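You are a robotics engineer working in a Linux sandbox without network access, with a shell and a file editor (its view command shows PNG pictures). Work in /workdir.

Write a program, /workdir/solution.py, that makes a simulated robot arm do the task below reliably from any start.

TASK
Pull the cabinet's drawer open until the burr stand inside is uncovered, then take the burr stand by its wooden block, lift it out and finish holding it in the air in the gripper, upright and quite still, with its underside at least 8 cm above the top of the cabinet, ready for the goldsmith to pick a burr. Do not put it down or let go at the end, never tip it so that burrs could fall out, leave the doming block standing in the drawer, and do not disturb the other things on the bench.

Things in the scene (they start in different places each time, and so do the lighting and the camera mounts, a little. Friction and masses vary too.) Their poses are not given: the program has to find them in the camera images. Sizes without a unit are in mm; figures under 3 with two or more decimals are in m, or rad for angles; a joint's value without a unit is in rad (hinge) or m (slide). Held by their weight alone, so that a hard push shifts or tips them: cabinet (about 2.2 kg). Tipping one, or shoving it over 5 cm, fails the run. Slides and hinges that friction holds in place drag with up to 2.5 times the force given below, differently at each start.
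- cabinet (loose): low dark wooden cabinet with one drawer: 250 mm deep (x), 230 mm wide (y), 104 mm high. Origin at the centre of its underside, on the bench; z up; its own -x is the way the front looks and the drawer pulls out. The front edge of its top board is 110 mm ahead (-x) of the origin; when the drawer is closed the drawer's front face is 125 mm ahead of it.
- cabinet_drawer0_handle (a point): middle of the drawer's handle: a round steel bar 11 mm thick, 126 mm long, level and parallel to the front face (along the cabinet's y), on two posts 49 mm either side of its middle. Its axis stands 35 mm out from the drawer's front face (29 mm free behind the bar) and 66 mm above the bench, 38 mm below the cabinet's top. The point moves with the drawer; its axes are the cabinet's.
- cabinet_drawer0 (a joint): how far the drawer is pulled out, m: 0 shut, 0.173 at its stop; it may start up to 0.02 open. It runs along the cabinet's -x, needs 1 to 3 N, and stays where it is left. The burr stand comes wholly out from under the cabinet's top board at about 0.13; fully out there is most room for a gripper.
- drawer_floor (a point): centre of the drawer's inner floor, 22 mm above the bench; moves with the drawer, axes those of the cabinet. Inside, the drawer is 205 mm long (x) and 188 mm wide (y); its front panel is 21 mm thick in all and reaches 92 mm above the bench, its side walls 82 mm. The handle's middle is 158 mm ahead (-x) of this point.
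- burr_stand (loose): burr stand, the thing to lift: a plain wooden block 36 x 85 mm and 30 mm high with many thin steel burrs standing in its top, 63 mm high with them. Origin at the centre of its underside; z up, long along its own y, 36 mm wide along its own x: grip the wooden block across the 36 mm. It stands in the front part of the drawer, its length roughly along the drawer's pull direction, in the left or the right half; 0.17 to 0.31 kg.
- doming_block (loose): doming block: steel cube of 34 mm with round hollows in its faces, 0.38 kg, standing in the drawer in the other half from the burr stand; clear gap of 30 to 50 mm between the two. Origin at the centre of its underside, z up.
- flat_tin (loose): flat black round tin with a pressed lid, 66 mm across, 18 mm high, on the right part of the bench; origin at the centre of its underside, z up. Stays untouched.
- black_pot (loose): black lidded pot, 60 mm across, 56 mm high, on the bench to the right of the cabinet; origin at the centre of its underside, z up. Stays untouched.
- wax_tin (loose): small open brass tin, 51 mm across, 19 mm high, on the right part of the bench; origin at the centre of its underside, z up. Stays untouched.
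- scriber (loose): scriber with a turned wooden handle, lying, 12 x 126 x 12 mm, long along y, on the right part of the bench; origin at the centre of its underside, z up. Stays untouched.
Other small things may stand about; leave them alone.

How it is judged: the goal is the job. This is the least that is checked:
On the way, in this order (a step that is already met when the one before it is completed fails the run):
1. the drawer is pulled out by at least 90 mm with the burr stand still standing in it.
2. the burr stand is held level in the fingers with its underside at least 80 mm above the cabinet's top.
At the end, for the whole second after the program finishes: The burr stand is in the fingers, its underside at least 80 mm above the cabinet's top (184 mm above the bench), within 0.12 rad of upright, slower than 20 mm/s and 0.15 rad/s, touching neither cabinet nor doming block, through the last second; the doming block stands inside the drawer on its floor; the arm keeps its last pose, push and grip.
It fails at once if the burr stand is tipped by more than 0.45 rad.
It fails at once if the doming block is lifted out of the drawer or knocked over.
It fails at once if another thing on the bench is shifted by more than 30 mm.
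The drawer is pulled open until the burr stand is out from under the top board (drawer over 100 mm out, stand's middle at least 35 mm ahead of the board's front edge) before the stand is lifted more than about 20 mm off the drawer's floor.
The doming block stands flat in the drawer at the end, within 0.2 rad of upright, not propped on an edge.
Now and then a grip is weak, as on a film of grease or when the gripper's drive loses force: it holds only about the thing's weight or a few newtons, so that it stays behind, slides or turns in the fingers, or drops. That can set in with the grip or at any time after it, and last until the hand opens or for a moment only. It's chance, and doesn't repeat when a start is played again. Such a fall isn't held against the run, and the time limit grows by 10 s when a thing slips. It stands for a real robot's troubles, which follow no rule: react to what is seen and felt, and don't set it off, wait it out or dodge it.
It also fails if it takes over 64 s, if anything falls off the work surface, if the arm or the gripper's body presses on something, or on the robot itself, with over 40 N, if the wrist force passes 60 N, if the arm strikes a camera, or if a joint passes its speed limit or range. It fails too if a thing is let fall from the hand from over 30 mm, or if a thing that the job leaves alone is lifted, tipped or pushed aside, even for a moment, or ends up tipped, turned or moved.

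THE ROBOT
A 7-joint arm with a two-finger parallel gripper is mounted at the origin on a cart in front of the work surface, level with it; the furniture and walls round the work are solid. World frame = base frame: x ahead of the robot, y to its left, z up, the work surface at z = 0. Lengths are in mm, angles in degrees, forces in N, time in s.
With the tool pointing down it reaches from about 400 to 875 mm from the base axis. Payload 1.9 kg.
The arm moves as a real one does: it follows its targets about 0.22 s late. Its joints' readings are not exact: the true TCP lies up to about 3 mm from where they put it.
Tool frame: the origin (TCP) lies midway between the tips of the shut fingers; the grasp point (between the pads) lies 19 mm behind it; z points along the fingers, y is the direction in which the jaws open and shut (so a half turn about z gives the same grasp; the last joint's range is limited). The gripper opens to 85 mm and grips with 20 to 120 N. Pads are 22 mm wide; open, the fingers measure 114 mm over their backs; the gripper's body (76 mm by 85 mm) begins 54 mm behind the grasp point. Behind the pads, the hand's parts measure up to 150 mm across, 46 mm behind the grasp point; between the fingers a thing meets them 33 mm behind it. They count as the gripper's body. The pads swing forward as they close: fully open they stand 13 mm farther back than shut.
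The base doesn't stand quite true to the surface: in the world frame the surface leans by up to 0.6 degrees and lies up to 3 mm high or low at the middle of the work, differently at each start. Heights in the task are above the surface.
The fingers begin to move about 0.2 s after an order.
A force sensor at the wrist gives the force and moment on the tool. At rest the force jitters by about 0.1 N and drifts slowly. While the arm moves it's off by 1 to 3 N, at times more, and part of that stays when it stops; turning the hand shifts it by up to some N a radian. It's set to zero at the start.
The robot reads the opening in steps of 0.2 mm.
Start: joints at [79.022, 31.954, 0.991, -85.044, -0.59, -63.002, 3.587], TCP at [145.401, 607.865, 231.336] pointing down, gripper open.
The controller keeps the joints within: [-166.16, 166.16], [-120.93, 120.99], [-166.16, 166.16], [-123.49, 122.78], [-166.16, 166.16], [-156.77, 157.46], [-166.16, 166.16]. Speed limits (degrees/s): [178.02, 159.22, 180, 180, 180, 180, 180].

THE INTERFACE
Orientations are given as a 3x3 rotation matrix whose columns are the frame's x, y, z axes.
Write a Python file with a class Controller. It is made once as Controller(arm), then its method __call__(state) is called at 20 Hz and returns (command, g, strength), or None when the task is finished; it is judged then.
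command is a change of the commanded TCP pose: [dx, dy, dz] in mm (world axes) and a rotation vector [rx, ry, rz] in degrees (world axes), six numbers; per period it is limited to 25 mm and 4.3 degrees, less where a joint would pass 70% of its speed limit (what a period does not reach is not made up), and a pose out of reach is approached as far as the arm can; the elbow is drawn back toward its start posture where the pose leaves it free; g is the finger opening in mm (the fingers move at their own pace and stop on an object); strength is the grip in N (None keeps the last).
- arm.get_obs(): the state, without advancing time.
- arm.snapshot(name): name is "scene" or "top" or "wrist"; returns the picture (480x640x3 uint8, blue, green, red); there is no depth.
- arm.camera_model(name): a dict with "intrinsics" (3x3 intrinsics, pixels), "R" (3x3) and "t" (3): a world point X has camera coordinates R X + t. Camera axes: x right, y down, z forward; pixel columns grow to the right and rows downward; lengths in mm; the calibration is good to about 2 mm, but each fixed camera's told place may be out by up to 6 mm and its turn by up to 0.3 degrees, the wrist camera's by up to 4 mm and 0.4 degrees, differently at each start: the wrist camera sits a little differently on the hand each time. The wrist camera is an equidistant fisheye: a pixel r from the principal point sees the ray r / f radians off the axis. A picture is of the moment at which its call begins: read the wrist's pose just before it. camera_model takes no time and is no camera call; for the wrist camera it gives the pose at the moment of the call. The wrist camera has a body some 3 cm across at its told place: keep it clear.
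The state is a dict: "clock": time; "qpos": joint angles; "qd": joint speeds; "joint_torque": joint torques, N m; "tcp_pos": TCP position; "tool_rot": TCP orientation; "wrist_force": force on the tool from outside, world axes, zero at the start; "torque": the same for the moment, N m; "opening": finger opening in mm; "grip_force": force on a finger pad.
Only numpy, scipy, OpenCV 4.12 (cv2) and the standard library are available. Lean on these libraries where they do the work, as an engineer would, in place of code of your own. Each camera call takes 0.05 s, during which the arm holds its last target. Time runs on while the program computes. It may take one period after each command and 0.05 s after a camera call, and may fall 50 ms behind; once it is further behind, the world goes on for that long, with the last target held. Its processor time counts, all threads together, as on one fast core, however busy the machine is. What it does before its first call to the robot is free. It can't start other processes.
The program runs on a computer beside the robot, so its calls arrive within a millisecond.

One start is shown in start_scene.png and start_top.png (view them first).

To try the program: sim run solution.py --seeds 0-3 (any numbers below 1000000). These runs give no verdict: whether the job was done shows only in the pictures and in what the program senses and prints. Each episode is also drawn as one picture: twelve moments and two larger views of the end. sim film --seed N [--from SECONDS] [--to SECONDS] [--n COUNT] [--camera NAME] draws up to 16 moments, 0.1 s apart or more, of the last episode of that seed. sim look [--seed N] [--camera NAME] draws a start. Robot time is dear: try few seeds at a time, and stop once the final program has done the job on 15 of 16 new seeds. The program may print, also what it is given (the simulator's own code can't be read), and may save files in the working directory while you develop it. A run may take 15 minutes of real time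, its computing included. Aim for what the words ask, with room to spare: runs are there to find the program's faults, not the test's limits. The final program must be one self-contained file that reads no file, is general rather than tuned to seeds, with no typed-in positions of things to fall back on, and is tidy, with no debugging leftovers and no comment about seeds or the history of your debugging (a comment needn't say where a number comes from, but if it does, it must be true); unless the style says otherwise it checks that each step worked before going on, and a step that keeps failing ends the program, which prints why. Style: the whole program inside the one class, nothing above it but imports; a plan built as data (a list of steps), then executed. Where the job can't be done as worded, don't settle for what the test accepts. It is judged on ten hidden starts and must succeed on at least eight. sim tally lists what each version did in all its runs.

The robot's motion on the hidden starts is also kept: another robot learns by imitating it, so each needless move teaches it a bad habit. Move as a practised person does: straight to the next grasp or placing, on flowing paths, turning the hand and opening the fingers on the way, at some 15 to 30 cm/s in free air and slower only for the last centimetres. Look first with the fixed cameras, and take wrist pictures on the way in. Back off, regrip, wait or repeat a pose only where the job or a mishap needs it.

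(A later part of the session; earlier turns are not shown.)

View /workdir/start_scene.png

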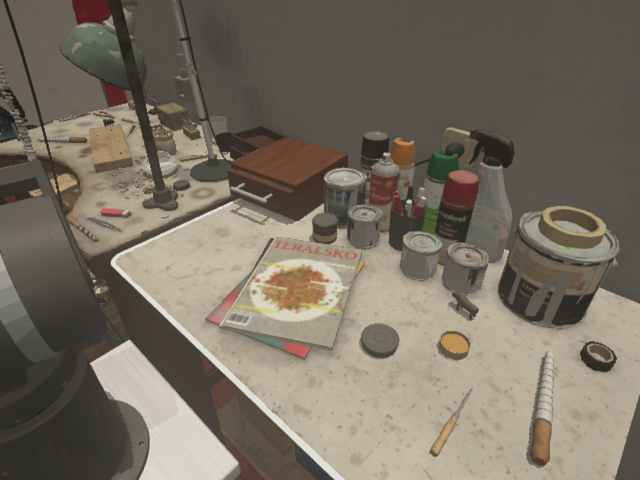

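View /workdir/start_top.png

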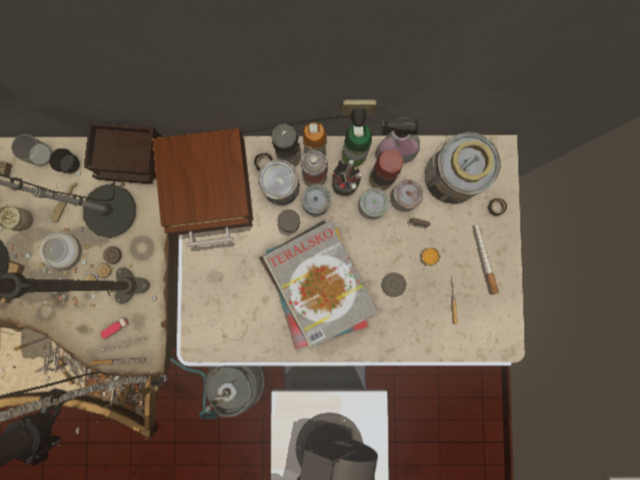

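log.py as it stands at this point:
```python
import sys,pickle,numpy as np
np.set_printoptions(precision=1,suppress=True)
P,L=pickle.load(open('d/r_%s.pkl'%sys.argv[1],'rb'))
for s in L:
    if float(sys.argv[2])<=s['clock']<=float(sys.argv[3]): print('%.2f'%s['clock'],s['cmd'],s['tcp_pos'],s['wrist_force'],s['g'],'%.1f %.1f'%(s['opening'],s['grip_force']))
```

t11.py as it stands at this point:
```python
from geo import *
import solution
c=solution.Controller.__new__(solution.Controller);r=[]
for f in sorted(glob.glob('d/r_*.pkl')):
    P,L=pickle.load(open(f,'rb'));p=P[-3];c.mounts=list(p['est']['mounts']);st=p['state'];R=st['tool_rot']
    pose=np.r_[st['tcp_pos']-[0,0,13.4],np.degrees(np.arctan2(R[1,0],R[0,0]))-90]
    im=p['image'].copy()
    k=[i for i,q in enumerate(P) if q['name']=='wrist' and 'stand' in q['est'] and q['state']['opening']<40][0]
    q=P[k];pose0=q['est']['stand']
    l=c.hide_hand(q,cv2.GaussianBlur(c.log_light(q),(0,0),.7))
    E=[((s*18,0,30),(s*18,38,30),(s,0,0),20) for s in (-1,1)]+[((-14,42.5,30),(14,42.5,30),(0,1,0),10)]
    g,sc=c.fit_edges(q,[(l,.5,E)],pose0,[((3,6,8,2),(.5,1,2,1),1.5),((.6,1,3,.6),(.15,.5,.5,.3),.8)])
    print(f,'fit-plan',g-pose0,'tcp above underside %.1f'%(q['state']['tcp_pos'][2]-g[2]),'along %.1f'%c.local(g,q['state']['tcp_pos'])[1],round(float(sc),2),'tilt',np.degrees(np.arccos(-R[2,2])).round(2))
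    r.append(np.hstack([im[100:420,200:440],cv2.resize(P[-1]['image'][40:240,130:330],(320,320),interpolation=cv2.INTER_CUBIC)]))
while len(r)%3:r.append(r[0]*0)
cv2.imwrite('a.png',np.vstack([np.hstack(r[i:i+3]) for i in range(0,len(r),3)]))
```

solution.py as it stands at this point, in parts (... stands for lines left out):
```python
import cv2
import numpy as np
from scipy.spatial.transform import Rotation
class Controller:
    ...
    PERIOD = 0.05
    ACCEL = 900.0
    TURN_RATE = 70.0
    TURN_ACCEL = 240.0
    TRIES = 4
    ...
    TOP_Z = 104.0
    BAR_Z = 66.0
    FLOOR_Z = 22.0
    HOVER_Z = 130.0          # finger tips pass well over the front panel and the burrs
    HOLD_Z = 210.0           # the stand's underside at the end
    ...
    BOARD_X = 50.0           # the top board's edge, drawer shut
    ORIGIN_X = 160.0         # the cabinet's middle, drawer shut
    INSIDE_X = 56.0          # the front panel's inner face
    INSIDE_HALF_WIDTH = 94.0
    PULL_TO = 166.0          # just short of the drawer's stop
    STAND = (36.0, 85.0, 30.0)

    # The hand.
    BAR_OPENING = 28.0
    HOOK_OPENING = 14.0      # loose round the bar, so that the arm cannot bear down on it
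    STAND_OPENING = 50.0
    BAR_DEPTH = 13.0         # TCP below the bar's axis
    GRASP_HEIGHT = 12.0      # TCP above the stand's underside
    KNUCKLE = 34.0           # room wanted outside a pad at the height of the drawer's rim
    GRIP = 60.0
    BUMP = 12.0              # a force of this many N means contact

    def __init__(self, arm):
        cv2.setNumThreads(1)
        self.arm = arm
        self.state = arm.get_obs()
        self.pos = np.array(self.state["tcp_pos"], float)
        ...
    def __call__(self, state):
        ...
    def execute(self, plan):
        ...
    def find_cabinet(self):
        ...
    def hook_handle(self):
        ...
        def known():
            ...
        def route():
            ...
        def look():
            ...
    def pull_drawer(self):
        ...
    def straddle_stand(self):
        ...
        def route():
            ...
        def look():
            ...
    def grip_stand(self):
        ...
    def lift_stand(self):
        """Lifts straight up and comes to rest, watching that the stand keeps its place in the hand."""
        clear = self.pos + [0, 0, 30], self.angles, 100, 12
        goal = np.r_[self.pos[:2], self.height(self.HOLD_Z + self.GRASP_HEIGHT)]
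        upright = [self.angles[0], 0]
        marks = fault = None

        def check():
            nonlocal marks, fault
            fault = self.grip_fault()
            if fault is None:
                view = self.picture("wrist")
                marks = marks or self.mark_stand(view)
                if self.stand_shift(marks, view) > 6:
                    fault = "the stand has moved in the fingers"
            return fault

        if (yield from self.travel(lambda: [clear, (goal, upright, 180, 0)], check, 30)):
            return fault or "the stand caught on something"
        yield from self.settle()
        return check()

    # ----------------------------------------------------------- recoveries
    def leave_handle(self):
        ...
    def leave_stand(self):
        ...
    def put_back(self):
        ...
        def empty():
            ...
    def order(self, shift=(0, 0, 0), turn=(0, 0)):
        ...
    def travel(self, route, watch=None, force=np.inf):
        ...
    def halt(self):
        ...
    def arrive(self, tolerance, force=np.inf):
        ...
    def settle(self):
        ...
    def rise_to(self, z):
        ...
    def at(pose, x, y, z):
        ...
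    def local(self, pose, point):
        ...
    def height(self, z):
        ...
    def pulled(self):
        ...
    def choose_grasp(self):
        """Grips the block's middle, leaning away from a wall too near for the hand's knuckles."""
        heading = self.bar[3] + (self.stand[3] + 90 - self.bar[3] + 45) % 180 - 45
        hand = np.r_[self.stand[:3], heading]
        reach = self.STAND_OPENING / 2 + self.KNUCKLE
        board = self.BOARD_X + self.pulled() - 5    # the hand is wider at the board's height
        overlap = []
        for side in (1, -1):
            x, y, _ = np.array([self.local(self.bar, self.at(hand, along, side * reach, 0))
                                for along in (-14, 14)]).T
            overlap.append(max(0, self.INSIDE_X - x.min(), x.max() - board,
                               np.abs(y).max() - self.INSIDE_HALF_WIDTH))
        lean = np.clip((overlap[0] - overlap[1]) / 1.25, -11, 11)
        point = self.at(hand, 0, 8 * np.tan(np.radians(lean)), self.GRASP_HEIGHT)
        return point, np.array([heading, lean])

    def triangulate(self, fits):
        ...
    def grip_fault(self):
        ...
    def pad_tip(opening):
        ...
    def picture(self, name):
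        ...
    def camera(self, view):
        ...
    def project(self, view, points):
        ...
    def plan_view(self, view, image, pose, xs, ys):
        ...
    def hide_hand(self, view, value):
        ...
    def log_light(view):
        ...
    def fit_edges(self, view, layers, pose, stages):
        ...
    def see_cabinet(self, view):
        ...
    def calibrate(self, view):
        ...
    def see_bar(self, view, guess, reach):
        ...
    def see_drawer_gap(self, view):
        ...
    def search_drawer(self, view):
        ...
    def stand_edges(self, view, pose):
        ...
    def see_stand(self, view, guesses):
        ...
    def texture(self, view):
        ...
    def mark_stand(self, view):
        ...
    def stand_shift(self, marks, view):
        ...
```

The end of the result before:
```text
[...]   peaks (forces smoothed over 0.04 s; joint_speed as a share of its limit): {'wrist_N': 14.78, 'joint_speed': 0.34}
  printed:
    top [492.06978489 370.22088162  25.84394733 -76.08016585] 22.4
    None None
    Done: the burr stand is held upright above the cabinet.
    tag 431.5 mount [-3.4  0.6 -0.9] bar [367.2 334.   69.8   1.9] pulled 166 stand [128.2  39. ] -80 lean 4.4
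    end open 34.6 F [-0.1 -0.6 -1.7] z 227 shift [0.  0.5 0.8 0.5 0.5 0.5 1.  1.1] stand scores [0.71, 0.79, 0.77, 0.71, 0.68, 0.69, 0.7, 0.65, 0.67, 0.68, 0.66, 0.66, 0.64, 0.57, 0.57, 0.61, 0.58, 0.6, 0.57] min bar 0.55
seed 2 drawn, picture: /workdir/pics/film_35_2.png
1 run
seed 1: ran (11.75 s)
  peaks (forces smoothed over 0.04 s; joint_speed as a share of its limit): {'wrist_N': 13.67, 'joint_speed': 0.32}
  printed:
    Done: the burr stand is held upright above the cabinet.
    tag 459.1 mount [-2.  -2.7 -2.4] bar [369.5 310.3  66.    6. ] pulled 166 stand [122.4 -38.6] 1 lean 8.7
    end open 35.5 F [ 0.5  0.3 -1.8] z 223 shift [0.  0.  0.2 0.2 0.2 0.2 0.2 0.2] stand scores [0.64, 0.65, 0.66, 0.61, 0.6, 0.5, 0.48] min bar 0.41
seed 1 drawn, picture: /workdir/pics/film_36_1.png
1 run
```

```bash
cd /workdir; sed -i "s/q\['state'\]\['opening'\]<40\]\[0\]/q['state']['grip_force']>30][0]/; s/E=\[.*/E=[((s*18,-5,30),(s*18,38,30),(s,0,0),20) for s in (-1,1)]+[((-14,42.5,30),(14,42.5,30),(0,-1,0),10),((-14,42.5,0),(14,42.5,0),(0,1,0),10)]/; s/c.mounts=list/c.top_error=np.zeros(3);c.mounts=list/" t11.py; python3 t11.py; python3 log.py 428.0 8.8 15.5 | awk 'NR%3==0'
```

View /workdir/a.png

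```text
d/r_424.5.pkl fit-plan [ 0.4 -0.5 -2.1  0.1] tcp above underside 15.6 along 0.9 0.56 tilt 0.07
d/r_428.0.pkl fit-plan [ 0.5 -0.5 -4.5  0.1] tcp above underside 18.1 along 1.0 0.5 tilt 0.08
d/r_431.3.pkl fit-plan [ 0.4 -0.4 -4.2 -0.3] tcp above underside 17.9 along 0.9 0.47 tilt 0.08
d/r_431.5.pkl fit-plan [ -1.4  -0.7 -10.8  -0.3] tcp above underside 22.8 along 1.8 0.47 tilt 0.1
d/r_435.3.pkl fit-plan [ 0.4  0.3 -3.7  0. ] tcp above underside 17.4 along 0.1 0.29 tilt 0.08
d/r_442.6.pkl fit-plan [ 0.6  1.  -2.3  0.2] tcp above underside 16.0 along -0.8 0.46 tilt 0.02
d/r_457.9.pkl fit-plan [ 0.4  0.  -1.   0.2] tcp above underside 14.6 along 0.4 0.55 tilt 0.08
d/r_459.1.pkl fit-plan [ 1.2  0.4 -0.5  0.3] tcp above underside 14.1 along 0.0 0.32 tilt 0.04
8.90 [494.8 374.4 145.2] [494.8 374.1 105.1] [ 1.2  0.7 -3. ] 0.0 34.6 62.5
9.10 [494.5 374.4 109.7] [495.3 375.3 133.4] [ 0.2 -0.4 -0.1] 0.0 34.6 62.5
9.25 [494.7 374.4  93. ] [498.7 378.  131.2] [-0.4  1.1 -1.8] 0.0 34.6 62.5
9.40 [494.8 374.4  85.2] [497.5 377.1 110.2] [ 1.1  0.1 -2.7] 0.0 34.6 62.5
9.55 [494.8 374.4  82.5] [495.3 375.1  92.9] [-0.4  0.7 -3.2] 0.0 34.6 62.5
9.70 [494.8 374.4  79.8] [495.1 375.   86.7] [ 0.1 -0.1 -2.3] 0.0 34.6 62.5
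9.85 [494.8 374.4  77.1] [495.3 375.   83.8] [ 0.6 -0.  -2.1] 0.0 34.6 62.5
10.00 [494.8 374.4  74.4] [495.2 374.8  80.6] [ 0.3  0.  -2.4] 0.0 34.6 62.5
10.15 [494.8 374.4  71.7] [495.  374.7  77.5] [ 0.1  0.1 -2.3] 0.0 34.6 62.5
10.30 [494.8 374.4  69. ] [495.  374.7  74.7] [ 0.4  0.2 -2. ] 0.0 34.6 62.5
10.45 [494.8 374.4  66.3] [495.  374.7  72. ] [ 0.3  0.  -2.2] 0.0 34.6 62.5
10.60 [494.8 374.4  63.6] [494.9 374.7  69.2] [ 0.6  0.3 -2.1] 0.0 34.6 62.5
10.75 [494.8 374.4  60.9] [494.9 374.7  66.5] [ 0.7  0.2 -2.2] 0.0 34.6 62.5
10.90 [494.8 374.4  58.2] [494.9 374.7  63.8] [ 0.5 -0.1 -2.5] 0.0 34.6 62.5
11.05 [494.8 374.4  55.5] [494.9 374.7  61.1] [ 0.4  0.2 -2.2] 0.0 34.6 62.5
11.20 [494.8 374.4  52.8] [494.9 374.7  58.4] [ 0.1  0.6 -2.4] 0.0 34.6 62.5
11.35 [494.8 374.4  50.1] [494.9 374.7  55.7] [ 0.4  0.1 -2.5] 0.0 34.6 62.5
11.50 [494.8 374.4  47.4] [494.9 374.7  53. ] [ 0.5  0.2 -2.6] 0.0 34.6 62.5
11.65 [494.8 374.4  44.7] [494.9 374.7  50.3] [ 0.6  0.  -2.7] 0.0 34.6 62.5
11.80 [494.8 374.4  42. ] [494.9 374.7  47.6] [ 0.4 -0.1 -2.1] 0.0 34.6 62.5
11.95 [494.8 374.4  39.3] [494.9 374.7  44.9] [ 0.5 -0.1 -2.2] 0.0 34.6 62.5
12.10 [494.8 374.4  36.6] [494.9 374.7  42.2] [ 0.1  0.1 -2.3] 0.0 34.6 62.5
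12.25 [494.8 374.4  35.2] [494.9 374.7  39.5] [ 0.5 -0.1 -2.1] 0.0 34.6 62.5
12.40 [494.8 374.4  35.2] [494.9 374.6  37.1] [ 0.7 -0.1 -2.2] 50.0 34.6 62.5
12.55 [494.8 374.4  35.2] [495.1 374.6  36.9] [-0.8 -0.7  9.3] 50.0 34.6 63.9
12.70 [494.8 374.4  37.5] [495.3 374.8  36.6] [0.5 0.  0.1] 50.0 47.7 0.0
12.85 [494.8 374.4  57.7] [495.3 374.8  36.4] [0.5 0.  0.1] 50.0 50.0 0.0
13.00 [494.8 374.4  84.7] [492.3 373.1  40.6] [ 0.8 -0.2 -1.5] 50.0 50.0 0.0
13.15 [494.8 374.4 111.7] [489.7 371.3  62.6] [ 0.3  0.1 -0.4] 50.0 50.0 0.0
13.30 [494.8 374.4 136.1] [492.3 373.1  91.6] [0.9 1.4 0.6] 50.0 50.0 0.0
13.45 [494.8 374.4 149.7] [492.9 372.4 117.4] [0.2 0.1 0.5] 50.0 50.0 0.0
13.60 [494.8 374.4 151.2] [494.1 373.1 138.4] [0.6 0.2 0.3] 50.0 50.0 0.0
13.80 [494.9 374.3 144.5] [494.5 374.4 149.5] [0.6 0.7 0.1] 50.0 50.0 0.0
14.00 [495.1 374.3 122.7] [495.2 374.8 149.8] [0.2 0.4 0.2] 50.0 50.0 0.0
14.15 [495.3 374.3 100.2] [499.5 378.3 141.5] [0.3 0.2 0.5] 50.0 50.0 0.0
14.35 [495.4 374.3  78.7] [496.5 375.6 113.5] [0.3 0.4 0.1] 50.0 50.0 0.0
14.55 [495.5 374.3  66.3] [495.9 374.9  89.1] [-0.1  0.7 -0.1] 50.0 50.0 0.0
14.70 [495.5 374.3  56.5] [495.8 374.7  75.8] [ 0.3 -0.  -0.1] 50.0 50.0 0.0
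14.85 [495.5 374.2  46.8] [495.9 374.7  65.3] [-0.   0.4 -0.9] 50.0 50.0 0.0
15.00 [495.5 374.2  37. ] [496.3 374.1  55.3] [-0.1 -0.1  0.5] 50.0 50.0 0.0
15.15 [495.5 374.2  35.2] [496.3 373.8  45.4] [1.  0.1 0. ] 50.0 50.0 0.0
15.30 [495.5 374.2  35.2] [495.5 374.3  38.2] [ 0.2  0.5 -0.4] 0.0 50.0 0.0
15.45 [495.5 374.2  35.2] [495.8 374.5  36.8] [0.2 0.3 0. ] 0.0 50.0 0.0
```

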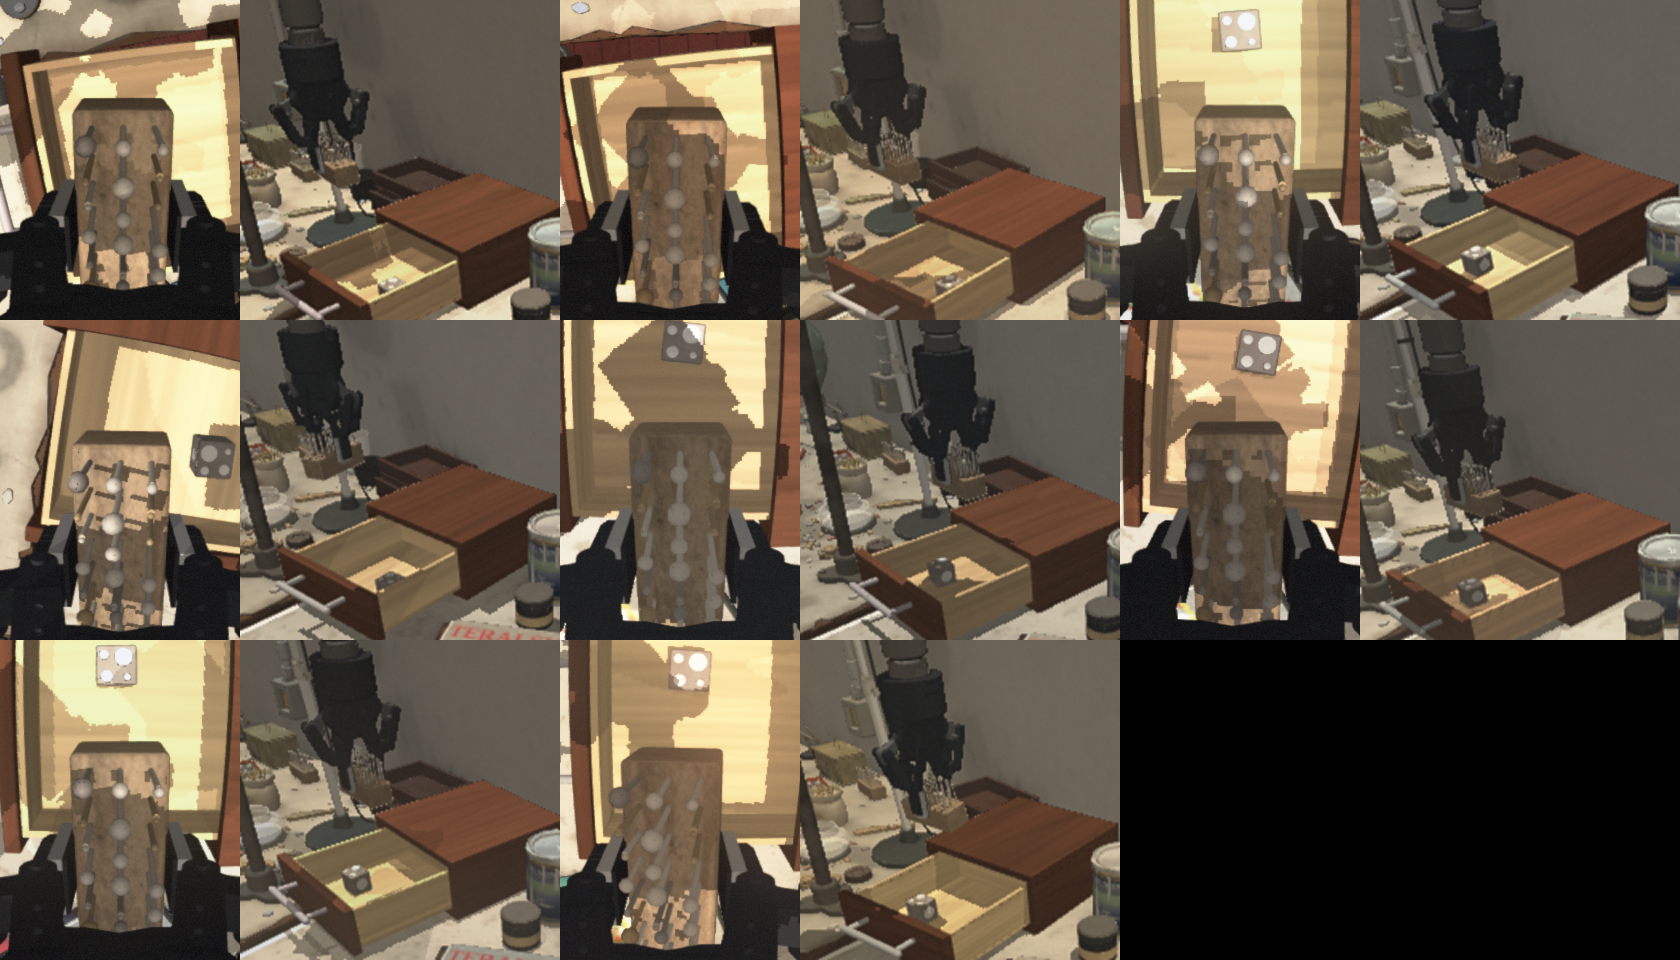

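```bash
cd /workdir; python3 - <<'E'
s=open('solution.py').read()
def rep(a,b):
    global s
    assert a in s,a
    s=s.replace(a,b)
rep("        upright = [self.angles[0], 0]\n","")
rep("(goal, upright, 180, 0)","(goal, clear[1], 190, 0)")
rep("        clear = self.pos + [0, 0, 30], self.angles, 100, 12\n        goal = np.r_[self.pos[:2], self.height(self.HOLD_Z + self.GRASP_HEIGHT)]\n","        goal = np.r_[self.pos[:2], self.height(self.HOLD_Z + self.GRASP_HEIGHT)]\n        legs = [(self.pos + [0, 0, 30], self.angles, 100, 12), (goal, self.angles, 200, 0)]\n")
rep("lambda: [clear, (goal, clear[1], 190, 0)]","lambda: legs")
rep("/ 1.25, -11, 11)","/ 1.25, -self.MAX_LEAN, self.MAX_LEAN)")
rep("    GRIP = 60.0\n","    MAX_LEAN = 5.0           # small enough for the stand to count as upright either way\n    GRIP = 60.0\n")
rep("GRASP_HEIGHT = 12.0","GRASP_HEIGHT = 10.0")
rep("small enough for the stand to count as upright either way","the stand stays upright enough even if it leans with the hand")
open('solution.py','w').write(s)
E
cat solution.py
```

```text
import cv2
import numpy as np
from scipy.spatial.transform import Rotation


class Controller:
    """Opens the cabinet's drawer, lifts the burr stand out and holds it in the air.

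    Lengths are in mm, angles in degrees. A thing's pose is [x, y, z, heading].
    The hand's angles are [heading of tool x, lean about tool x], fingers down.
    """

    PERIOD = 0.05
    ACCEL = 900.0
    TURN_RATE = 70.0
    TURN_ACCEL = 240.0
    TRIES = 4

    # Heights above the bench.
    TOP_Z = 104.0
    BAR_Z = 66.0
    FLOOR_Z = 22.0
    HOVER_Z = 130.0          # finger tips pass well over the front panel and the burrs
    HOLD_Z = 210.0           # the stand's underside at the end

    # Distances behind the handle's axis.
    BOARD_X = 50.0           # the top board's edge, drawer shut
    ORIGIN_X = 160.0         # the cabinet's middle, drawer shut
    INSIDE_X = 56.0          # the front panel's inner face
    INSIDE_HALF_WIDTH = 94.0
    PULL_TO = 166.0          # just short of the drawer's stop
    STAND = (36.0, 85.0, 30.0)

    # The hand.
    BAR_OPENING = 28.0
    HOOK_OPENING = 14.0      # loose round the bar, so that the arm cannot bear down on it
    STAND_OPENING = 50.0
    BAR_DEPTH = 13.0         # TCP below the bar's axis
    GRASP_HEIGHT = 10.0      # TCP above the stand's underside
    KNUCKLE = 34.0           # room wanted outside a pad at the height of the drawer's rim
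    MAX_LEAN = 5.0           # the stand stays upright enough even if it leans with the hand
    GRIP = 60.0
    BUMP = 12.0              # a force of this many N means contact

    def __init__(self, arm):
        cv2.setNumThreads(1)
        self.arm = arm
        self.state = arm.get_obs()
        self.pos = np.array(self.state["tcp_pos"], float)
        self.rot = np.array(self.state["tool_rot"], float)
        self.angles = np.array([np.degrees(np.arctan2(self.rot[1, 0], self.rot[0, 0])), 0.0])
        self.vel, self.spin = np.zeros(3), np.zeros(2)
        self.opening = self.BAR_OPENING
        self.mounts = []         # measured offsets of the wrist camera, tool frame
        self.top_error = np.zeros(3)     # how far off the top camera places things
        self.cabinet = None      # as the top camera placed it
        self.bar = None          # pose of the handle, axes those of the cabinet
        self.shut = None         # the handle's pose if the drawer were shut
        self.stand = None        # pose of the stand, its y along its length
        self.grasp = None        # TCP position and hand angles of the grip on the stand

        # Each step: name, action, what to do if it fails, the step to go on from then.
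        plan = [
            ("find cabinet", self.find_cabinet, self.settle, "find cabinet"),
            ("hook handle", self.hook_handle, self.leave_handle, "hook handle"),
            ("pull drawer", self.pull_drawer, self.leave_handle, "hook handle"),
            ("straddle stand", self.straddle_stand, self.leave_stand, "straddle stand"),
            ("grip stand", self.grip_stand, self.leave_stand, "straddle stand"),
            ("lift stand", self.lift_stand, self.put_back, "straddle stand"),
        ]
        self.commands = self.execute(plan)

    def __call__(self, state):
        self.state = state
        command = next(self.commands, None)
        return None if command is None else (command, self.opening, self.GRIP)

    def execute(self, plan):
        """Runs the steps in turn. An action returns None, or the reason why it failed."""
        names = [step[0] for step in plan]
        failures = dict.fromkeys(names, 0)
        index = 0
        while index < len(plan):
            name, action, recovery, resume = plan[index]
            fault = yield from action()
            if fault is None:
                index += 1
                continue
            failures[name] += 1
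            print(f"{self.state['clock']:.1f} s, {name}: {fault}")
            if failures[name] == self.TRIES:
                print(f"Giving up: '{name}' failed {self.TRIES} times.")
                return
            yield from recovery()
            index = names.index(resume)
        print("Done: the burr stand is held upright above the cabinet.")

    # ---------------------------------------------------------------- steps

    def find_cabinet(self):
        self.cabinet = self.see_cabinet(self.picture("top"))
        if self.cabinet is None:
            return "no cabinet in the top picture"
        self.bar = np.r_[self.at(self.cabinet, -self.ORIGIN_X - 10, 0, self.BAR_Z), self.cabinet[3]]
        yield from ()

    def hook_handle(self):
        """Brings the fingers down on either side of the bar, aiming by the wrist camera."""
        far = np.linalg.norm(self.bar[:2] - self.pos[:2]) > 300
        # Tools hang beside the parked hand: it is drawn in toward the base as it sets off.
        drawn_in = self.pos * [0.75, 0.75, 1], self.angles, 260, 75
        fits, gaps = [], []

        def known():
            return bool(fits) and (bool(gaps) or self.shut is not None)

        def route():
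            angles = [self.bar[3] + 90, 0]
            legs = [drawn_in, (self.at(self.bar, -25, 0, 115), angles, 280, 55)] if far else []
            legs.append((self.at(self.bar, 0, 0, self.HOVER_Z - self.BAR_Z), angles, 200, 15))
            if known():
                legs += [(self.at(self.bar, 0, 0, 20), angles, 160, 8),
                         (self.at(self.bar, 0, 0, -self.BAR_DEPTH), angles, 90, 0)]
            return legs

        def look():
            offset = self.state["tcp_pos"] - self.bar[:3]
            distance = np.linalg.norm(offset[:2])
            if distance > 210 or offset[2] < 50:
                return
            view = self.picture("wrist")
            if far and distance > 90:
                self.calibrate(view)
            reach = 0 if fits else 26 if self.shut is None else 96
            fit = self.see_bar(view, self.bar, reach) if distance < 170 else None
            if fit is None:
                return
            fits.append((fit, self.camera(view)))
            self.bar = self.triangulate(fits) if self.shut is None else fit
            gap = self.see_drawer_gap(view)
            if gap is not None:
                gaps.append(gap)

        self.opening = self.BAR_OPENING
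        if (yield from self.travel(route, look, self.BUMP)):
            return "the hand touched something on the way to the handle"
        if not known():
            return "the handle was not seen"
        if self.shut is None:
            self.shut = np.r_[self.at(self.bar, np.median(gaps), 0, 0), self.bar[3]]
            self.top_error[:2] = (self.cabinet[:3] - self.at(self.shut, self.ORIGIN_X, 0, 0))[:2]
        self.opening = self.HOOK_OPENING
        yield from self.arrive(4)

    def pull_drawer(self):
        goal = self.at(self.bar, self.pulled() - self.PULL_TO, 0, -self.BAR_DEPTH)
        yield from self.travel(lambda: [(goal, self.angles, 160, 0)], force=22)
        yield from self.arrive(14)
        self.opening = self.BAR_OPENING
        overview = self.picture("top")
        yield self.order()

        view = self.picture("wrist")
        if self.see_bar(view, np.r_[view["state"]["tcp_pos"][:2], self.bar[2:]], 0) is None:
            self.bar[:2] = (self.bar[:2] + self.pos[:2]) / 2    # it is somewhere in between
            return "the handle did not come along"
        self.bar[:2] = self.pos[:2]
        if self.pulled() < 150:
            return f"the drawer is only {self.pulled():.0f} mm out"
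        yield self.order()
        # The drawer was still moving when the top picture was taken.
        travel_since = np.r_[(self.pos - overview["state"]["tcp_pos"])[:2], 0]
        self.stand = self.search_drawer(dict(overview, t=overview["t"] - overview["R"] @ travel_since))

    def straddle_stand(self):
        """Goes over the front panel and down astride the block, aiming by the wrist camera."""
        from_handle = self.pos[2] < self.height(self.TOP_Z)
        rise = self.at(self.bar, 8, 0, self.HOVER_Z - self.BAR_Z), self.angles, 220, 35
        seen = False

        def route():
            self.grasp = point, angles = self.choose_grasp()
            legs = [rise] if from_handle else []
            legs.append((np.r_[point[:2], self.height(self.HOVER_Z)], angles, 200, 18))
            if seen:
                legs += [(point + [0, 0, 30], angles, 150, 6), (point, angles, 65, 0)]
            return legs

        def look():
            nonlocal seen
            tcp = self.state["tcp_pos"]
            distance = np.linalg.norm(tcp[:2] - self.stand[:2])
            if tcp[2] > self.height(80):
                self.opening = self.STAND_OPENING
            if tcp[2] < self.height(100) or distance > 115:
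                return
            view = self.picture("wrist")
            guesses = [self.stand] + ([self.search_drawer(view)] if distance < 70 else [])
            fit = self.see_stand(view, guesses)
            if fit is not None:
                self.stand, seen = fit, True

        if (yield from self.travel(route, look, self.BUMP)) or (yield from self.arrive(7, self.BUMP)):
            return "the hand touched something on the way down"
        if not seen:
            return "no upright stand was seen in the drawer"

    def grip_stand(self):
        self.opening = 0.0
        for _ in range(24):
            before = self.state["opening"]
            yield self.order()
            if self.state["grip_force"] > 5 and abs(self.state["opening"] - before) < 0.3:
                break
        return self.grip_fault()

    def lift_stand(self):
        """Lifts straight up and comes to rest, watching that the stand keeps its place in the hand."""
        goal = np.r_[self.pos[:2], self.height(self.HOLD_Z + self.GRASP_HEIGHT)]
        legs = [(self.pos + [0, 0, 30], self.angles, 100, 12), (goal, self.angles, 200, 0)]
        marks = fault = None

        def check():
            nonlocal marks, fault
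            fault = self.grip_fault()
            if fault is None:
                view = self.picture("wrist")
                marks = marks or self.mark_stand(view)
                if self.stand_shift(marks, view) > 6:
                    fault = "the stand has moved in the fingers"
            return fault

        if (yield from self.travel(lambda: legs, check, 30)):
            return fault or "the stand caught on something"
        yield from self.settle()
        return check()

    # ----------------------------------------------------------- recoveries

    def leave_handle(self):
        self.opening = self.BAR_OPENING
        yield from self.rise_to(self.HOVER_Z + 20)

    def leave_stand(self):
        self.opening = self.STAND_OPENING
        for _ in range(16):
            if self.state["opening"] > self.STAND_OPENING - 6:
                break
            yield self.order()
        yield from self.rise_to(self.HOVER_Z + 20)

    def put_back(self):
        """Lowers whatever is still in the fingers until it stands, then lets go for a fresh grip."""
        point, angles = self.grasp
        near = np.r_[point[:2], min(point[2] + 50, self.pos[2])]    # it may hang by the burrs

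        def empty():
            return self.state["opening"] < 3

        if not (yield from self.travel(lambda: [(near, angles, 170, 0)], empty, 25)):
            if not (yield from self.travel(lambda: [(point, angles, 18, 0)], empty, 8)):
                yield from self.arrive(2.5, 8)
        yield from self.leave_stand()

    # --------------------------------------------------------------- motion

    def order(self, shift=(0, 0, 0), turn=(0, 0)):
        """Moves the target pose on by one period and returns the command for that."""
        self.pos = self.pos + shift
        self.angles = self.angles + turn
        rot = Rotation.from_euler("ZX", self.angles + [0, 180], degrees=True).as_matrix()
        rotvec = Rotation.from_matrix(rot @ self.rot.T).as_rotvec(degrees=True)
        self.rot = rot
        return np.r_[shift, rotvec]

    def travel(self, route, watch=None, force=np.inf):
        """Flows through route(), a list of (point, angles, speed, corner radius) that may change.

        watch() is called every few periods. Returns True if it, or a contact, stopped the move.
        """
        rest = np.array(self.state["wrist_force"])
        leg = tick = 0
        while True:
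            pushed = np.linalg.norm(self.state["wrist_force"] - rest) > force
            if pushed or (watch and tick % 4 == 0 and watch()):
                return (yield from self.halt())
            tick += 1

            legs = route()
            point, angles, speed, radius = legs[leg]
            gap, turn = point - self.pos, angles - self.angles
            distance = np.linalg.norm(gap)
            stop = leg == len(legs) - 1 or np.abs(turn).max() > 10    # a corner waits for a long turn
            if not stop and distance < radius:
                leg += 1
                continue
            if stop and distance < 0.3 and np.abs(turn).max() < 0.2:
                self.vel, self.spin = np.zeros(3), np.zeros(2)
                return False

            if stop:
                limit = np.sqrt(self.ACCEL * distance)
            else:
                corner = min(legs[leg + 1][2] ** 2, 1.2 * self.ACCEL * radius)
                limit = np.sqrt(corner + self.ACCEL * (distance - radius))
            speed = min(speed, limit, distance / self.PERIOD)
            change = gap * speed / max(distance, 1e-6) - self.vel
            self.vel += change * min(1, self.ACCEL * self.PERIOD / max(np.linalg.norm(change), 1e-6))
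            rate = np.minimum(np.sqrt(self.TURN_ACCEL * np.abs(turn)), np.abs(turn) / (4 * self.PERIOD))
            most = self.TURN_ACCEL * self.PERIOD
            self.spin += np.clip(np.sign(turn) * np.minimum(rate, self.TURN_RATE) - self.spin, -most, most)
            yield self.order(self.vel * self.PERIOD, self.spin * self.PERIOD)

    def halt(self):
        """Takes the target back to where the arm is."""
        self.vel, self.spin = np.zeros(3), np.zeros(2)
        back = self.state["tcp_pos"] - self.pos
        periods = int(np.linalg.norm(back) // 20) + 1
        for _ in range(periods):
            yield self.order(back / periods)
        return True

    def arrive(self, tolerance, force=np.inf):
        """Lets the arm catch up with its target. Returns True if a contact stopped it."""
        rest = np.array(self.state["wrist_force"])
        for _ in range(8):
            if np.linalg.norm(self.state["tcp_pos"] - self.pos) < tolerance:
                break
            if np.linalg.norm(self.state["wrist_force"] - rest) > force:
                return (yield from self.halt())
            yield self.order()
        return False

    def settle(self):
        still = 0
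        for _ in range(60):
            yield self.order()
            still = still + 1 if np.abs(self.state["qd"]).max() < 1.0 else 0
            if still == 4:
< truncated lines 340-379 >
...) - board,
                               np.abs(y).max() - self.INSIDE_HALF_WIDTH))
        lean = np.clip((overlap[0] - overlap[1]) / 1.25, -self.MAX_LEAN, self.MAX_LEAN)
        point = self.at(hand, 0, 8 * np.tan(np.radians(lean)), self.GRASP_HEIGHT)
        return point, np.array([heading, lean])

    def triangulate(self, fits):
        """The handle's pose from (pose, camera position) pairs: its height is where the lines
        of sight meet, and the last and nearest view says where it is at that height."""
        poses, cameras = (np.array(part) for part in zip(*fits))
        sight = poses[:, :3] - cameras
        slope = sight[:, :2] / sight[:, 2:]
        level = poses[:, :2] + slope * (self.BAR_Z - poses[:, 2:3])
        spread = slope - slope.mean(0)
        rise = -np.sum(spread * level) / (np.sum(spread ** 2) + 0.03)
        return np.r_[level[-1] + slope[-1] * rise, self.BAR_Z + rise, np.median(poses[:, 3])]

    def grip_fault(self):
        """What the fingers feel to be wrong with the grip on the block, or None."""
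        if abs(self.state["opening"] - self.STAND[0]) > 3.5:
            return f"the fingers are {self.state['opening']:.0f} mm apart, not on the block"
        if self.state["grip_force"] < self.GRIP / 3:
            return f"the grip is weak, {self.state['grip_force']:.0f} N"

    @staticmethod
    def pad_tip(opening):
        """Tool z of the pads' tips, which swing back as the fingers open."""
        return -np.interp(opening, [0, 28, 50, 70, 85], [0, 1.2, 3.8, 8, 13])

    # --------------------------------------------------------------- vision

    def picture(self, name):
        state = self.arm.get_obs()
        view = {key: np.array(value, float) for key, value in self.arm.camera_model(name).items()}
        view.update(image=self.arm.snapshot(name), wrist=name == "wrist", state=state)
        return view

    def camera(self, view):
        """The camera's position, with its measured error taken out."""
        told = -view["R"].T @ view["t"]
        if not view["wrist"]:
            return told - self.top_error
        if self.mounts and not view.get("as told"):
            return told - view["state"]["tool_rot"] @ np.median(self.mounts, 0)
        return told

    def project(self, view, points):
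        rays = (points.reshape(-1, 3) - self.camera(view).astype(np.float32)).astype(np.float32)
        x, y, z = view["R"].astype(np.float32) @ rays.T
        if view["wrist"]:
            r = np.sqrt(x * x + y * y) + 1e-6
            scale = np.arctan2(r, z) / r
        else:
            scale = 1 / z
        (fx, _, cx), (_, fy, cy), _ = view["intrinsics"].tolist()
        return np.stack([x * scale * fx + cx, y * scale * fy + cy], -1).reshape(*points.shape[:-1], 2)

    def plan_view(self, view, image, pose, xs, ys):
        """The image laid flat on the level plane of a pose: rows along xs, columns along ys."""
        pixels = self.project(view, self.at(pose, xs[:, None], ys[None, :], 0))
        return cv2.remap(image, pixels, None, cv2.INTER_LINEAR)

    def hide_hand(self, view, value):
        """Blanks the part of a wrist picture that the hand covers."""
        if not view["wrist"]:
            return value
        state = view["state"]
        half, tip = state["opening"] / 2, self.pad_tip(state["opening"])
        finger = np.array([[12, half - 1, tip + 1], [-12, half - 1, tip + 1], [12, half + 9, tip + 1],
                           [16, half + 16, tip - 20], [-12, half - 1, tip - 40], [0, half - 1, -75]])
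        link = np.array([[20, half + 5, tip - 42], [16, half + 34, tip - 46], [16, 80, -98],
                         [16, 80, -125], [0, half, -110]])
        mask = np.zeros(value.shape, np.uint8)
        mask[385:] = 1
        for part in (finger, link, finger * [1, -1, 1], link * [1, -1, 1]):
            pixels = self.project(view, part @ state["tool_rot"].T + state["tcp_pos"])
            cv2.fillConvexPoly(mask, cv2.convexHull(np.rint(pixels).astype(np.int32)), 1)
        return np.where(mask, np.float32("nan"), value)

    @staticmethod
    def log_light(view):
        return np.log(cv2.cvtColor(view["image"], cv2.COLOR_BGR2GRAY).astype(np.float32) + 8)

    def fit_edges(self, view, layers, pose, stages):
        """Finds the pose at which images rise across a model's edges, along their normals.

        A layer is (image, contrast, edges); an edge is (start, end, normal, number of samples).
        A stage searches a grid: (reach, step) along x, y, z and heading, and the probes' gap in
        pixels. A change of z follows the line of sight. Returns the pose and a score up to 1.
        """
        samples = [(np.vstack([np.linspace(start, end, count) for start, end, _, count in edges]),
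                    np.vstack([[normal] * count for _, _, normal, count in edges]))
                   for _, _, edges in layers]
        for reach, step, gap in stages:
            axes = [np.arange(-r, r + s / 2, s) for r, s in zip(reach, step)]
            dx, dy, dz, turn = (g.ravel() for g in np.meshgrid(*axes))
            sight = self.camera(view) - pose[:3]
            poses = np.c_[self.at(pose, dx, dy, 0) + dz[:, None] * sight / sight[2], pose[3] + turn]
            rises = []
            for (image, contrast, _), (points, normals) in zip(layers, samples):
                here, beside = (self.project(view, self.at(pose, *p.T)) for p in (points, points + normals))
                probe = (beside - here) * gap / np.linalg.norm(beside - here, axis=1, keepdims=True)
                pixels = self.project(view, self.at(np.float32(poses[:, None]), *np.float32(points.T)))
                high, low = (cv2.remap(image, pixels + k * probe, None, cv2.INTER_LINEAR, borderValue=np.nan)
                             for k in (1, -1))
                rises.append(np.tanh((high - low) / contrast))
            rise = np.hstack(rises)
            seen = np.isfinite(rise)
            score = np.where(seen, rise, 0).sum(1) / np.maximum(seen.sum(1), 0.6 * seen.shape[1])
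            best = score.argmax()
            near = np.linalg.norm((poses - poses[best])[:, :3], axis=1) < 2 * max(step[:3])
            weight = near * np.maximum(score - score[best] + 0.04 * abs(score[best]) + 1e-6, 0)
            pose = weight @ poses / weight.sum()
        return pose, score[best]

    def see_cabinet(self, view):
        """The red-brown patch of the top board's size, at the top board's height."""
        step = 3.0
        xs, ys = np.arange(300, 1000, step), np.arange(-650, 650, step)
        flat = self.plan_view(view, view["image"], np.array([0, 0, self.TOP_Z, 0]), xs, ys)
        hsv = cv2.cvtColor(cv2.GaussianBlur(flat, (3, 3), 0), cv2.COLOR_BGR2HSV)
        best, least = None, 70
        for saturation in (120, 135, 150, 165):
            wood = cv2.inRange(hsv, (3, saturation, 45), (17, 255, 220))
            wood = cv2.morphologyEx(wood, cv2.MORPH_OPEN, np.ones((15, 15), np.uint8))
            for patch in cv2.findContours(wood, cv2.RETR_EXTERNAL, cv2.CHAIN_APPROX_SIMPLE)[0]:
                (col, row), (width, depth), angle = cv2.minAreaRect(patch)
                if angle > 45:
                    width, depth, angle = depth, width, angle - 90
                misfit = (abs(width * step - 230) + abs(depth * step - 240)
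                          + 200 * (1 - cv2.contourArea(patch) / max(width * depth, 1)))
                if misfit < least:
                    centre = np.array([xs[0] + row * step, ys[0] + col * step, 0, -angle])
                    best, least = np.r_[self.at(centre, depth * step / 2 - 125, 0, 0), -angle], misfit
        return best

    def calibrate(self, view):
        """Measures how the wrist camera sits on the hand from the dark pads against the bench."""
        state = view["state"]
        half, tip = state["opening"] / 2, self.pad_tip(state["opening"])
        edges = []
        for side in (-1, 1):
            y, inward = side * half, (0, -side, 0)
            edges += [((9, y, tip), (-9, y, tip), inward, 8),
                      ((-11, y, tip - 3), (-11, y, tip - 34), inward, 13),
                      ((11, y + side, tip), (11, y + 5 * side, tip), (1, 0, 0), 4)]
        in_tool = dict(view, R=view["R"] @ state["tool_rot"], t=view["R"] @ state["tcp_pos"] + view["t"])
        in_tool["as told"] = True
        stages = [((6, 5, 0, 0), (0.5, 0.5, 1, 1), 1.5), ((0.8, 0.5, 5, 0), (0.2, 0.125, 0.5, 1), 0.7)]
        light = cv2.GaussianBlur(cv2.cvtColor(view["image"], cv2.COLOR_BGR2GRAY).astype(np.float32), (0, 0), 0.7)
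        pose, score = self.fit_edges(in_tool, [(light, 120, edges)], np.zeros(4), stages)
        if score > 0.15:
            self.mounts.append(pose[:3])

    def see_bar(self, view, guess, reach):
        """Fits the handle, which is bluer than bench and wood, and the dark face behind it.

        reach is how far off the guess may be along the pull; 0 if it is nearly right.
        """
        colour = cv2.GaussianBlur(view["image"].astype(np.float32), (0, 0), 0.9) + 5
        blue = self.hide_hand(view, np.log(colour[..., 0] / colour[..., 1]))
        light = self.hide_hand(view, cv2.GaussianBlur(self.log_light(view), (0, 0), 0.7))
        steel = [((-5.5, -56, 0), (-5.5, 56, 0), (1, 0, 0), 20), ((5.5, -42, 0), (5.5, 42, 0), (-1, 0, 0), 20)]
        face = [((35, -40, -48.5), (35, 40, -48.5), (-1, 0, 0), 14), ((35, -60, 24), (35, 100, 24), (1, 0, 0), 20)]
        for post in (-49, 49):
            face.append(((35, post - 2, 0), (35, post + 2, 0), (-1, 0, 0), 3))
            for side in (-1, 1):
                y = post + 4 * side
                steel.append(((9, y, 0), (32, y, 0), (0, -side, 0), 4))
                face.append(((27, y, 0), (33, y, 0), (0, -side, 0), 3))
        stages = [((reach, 22, 0, 2), (2, 2, 1, 2), 2.0)] if reach else []
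        stages += [((6, 5, 0, 1), (1, 1, 1, 1), 1.5), ((0.8, 1.0, 0, 0.6), (0.2, 0.5, 1, 0.2), 1.0)]
        pose, score = self.fit_edges(view, [(blue, 0.08, steel), (light, 0.4, face)], guess, stages)
        return pose if score > 0.3 else None

    def see_drawer_gap(self, view):
        """How far the drawer stands ajar: the top board's edge is the last step from dark to light."""
        xs = np.arange(self.BOARD_X - 10, self.BOARD_X + 30, 0.5)
        level = np.r_[self.bar[:2], self.height(self.TOP_Z), self.bar[3]]
        light = self.plan_view(view, self.log_light(view), level, xs, np.arange(10, 90, 2.0))
        rise = np.median(light[3:] - light[:-3], axis=1)
        steps = [i for i in range(1, len(rise) - 1) if rise[i] >= max(0.2, rise[i - 1], rise[i + 1])]
        return xs[steps[-1]] + 0.75 - self.BOARD_X if steps else None

    def search_drawer(self, view):
        """Rough pose of the stand: the patch of its size that the burrs fill with fine detail."""
        step = 2.0
        xs = np.arange(self.INSIDE_X + 6, self.BOARD_X + self.pulled() - 8, step)
        ys = np.arange(8 - self.INSIDE_HALF_WIDTH, self.INSIDE_HALF_WIDTH - 7, step)
        light = self.log_light(view)
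        detail = np.abs(light - cv2.medianBlur(light, 5))
        detail = np.nan_to_num(self.hide_hand(view, cv2.blur(np.minimum(detail, 0.06), (3, 3))))
        level = np.r_[self.bar[:2], self.height(self.FLOOR_Z + 38), self.bar[3]]
        flat = self.plan_view(view, detail, level, xs, ys)
        # The doming block shows detail too: it is the bluest patch, and is ruled out.
        colour = self.plan_view(view, view["image"], level, xs, ys).astype(np.float32) + 5
        blue = np.where(colour.max(2) > 70, np.log(colour[..., 0] / colour[..., 2]), np.float32(-1))
        cv2.circle(flat, cv2.minMaxLoc(cv2.blur(blue, (13, 13)))[3], 13, -0.02, -1)
        size = np.array(self.STAND[1::-1]) / step
        best = -np.inf, None
        for turn in np.arange(-90, 90, 6.0):
            kernel = np.zeros((49, 49), np.float32)
            cv2.fillConvexPoly(kernel, np.rint(cv2.boxPoints(((24, 24), size, -turn))).astype(np.int32), 1)
            score = cv2.filter2D(flat, -1, kernel / kernel.sum(), borderType=cv2.BORDER_CONSTANT)
            _, peak, _, (col, row) = cv2.minMaxLoc(score)
            if peak > best[0]:
                best = peak, np.r_[self.at(level, xs[row], ys[col], -38), self.bar[3] + turn]
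        return best[1]

    def stand_edges(self, view, pose):
        """The block's edges in sight: it is darker than the floor, its sides darker than its top."""
        camera = self.local(pose, self.camera(view))
        half = np.array([self.STAND[0] / 2, self.STAND[1] / 2, 0])
        up = np.array([0, 0, self.STAND[2]])
        edges = []
        for out in np.array([[1, 0, 0], [-1, 0, 0], [0, 1, 0], [0, -1, 0]]):
            middle, along = out * half, (1 - np.abs(out)) * (half - [3, 3, 0])
            start, end, count = middle - along, middle + along, 18 if out[0] else 12
            if (camera - middle) @ out > 12:
                edges += [(start, end, out, count), (start + up, end + up, -out, count)]
            else:
                edges.append((start + up, end + up, out, count))
        return edges

    def see_stand(self, view, guesses):
        """The best fit of the block's edges near any of the guesses."""
        light = self.hide_hand(view, cv2.GaussianBlur(self.log_light(view), (0, 0), 0.7))
        stages = [((12, 16, 0, 12), (2, 2, 1, 3), 2.0), ((3, 6, 0, 3), (0.75, 1, 1, 0.75), 1.3)]
        best, most = None, 0.33
        for pose in guesses:
            for stage in stages:
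                pose, score = self.fit_edges(view, [(light, 0.25, self.stand_edges(view, pose))], pose, [stage])
            if score > most:
                best, most = pose, score
        return best

    def texture(self, view):
        """A picture's fine detail, freed of brightness."""
        light = self.log_light(view)
        return np.clip(128 + 250 * (light - cv2.blur(light, (15, 15))), 0, 255).astype(np.uint8)

    def mark_stand(self, view):
        """Picks corners among the burrs of the gripped stand."""
        top = self.at(self.stand, np.array([-13, 13, 13, -13]), np.array([-36, -36, 36, 36]), self.STAND[2] + 8)
        region = np.zeros(view["image"].shape[:2], np.float32)
        cv2.fillConvexPoly(region, np.rint(self.project(view, top)).astype(np.int32), 1)
        mask = cv2.erode((self.hide_hand(view, region) > 0).astype(np.uint8), np.ones((7, 7), np.uint8))
        texture = self.texture(view)
        return texture, cv2.goodFeaturesToTrack(texture, 40, 0.02, 7, mask=mask)

    def stand_shift(self, marks, view):
        """Pixels by which the marks have moved up or down the picture: sliding or turning does that."""
        texture, corners = marks
        if corners is None:
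            return np.inf
        moved, found, _ = cv2.calcOpticalFlowPyrLK(texture, self.texture(view), corners, None,
                                                   winSize=(21, 21), maxLevel=2)
        return np.median(np.where(found.ravel(), np.abs(moved - corners)[:, 0, 1], np.inf))
```

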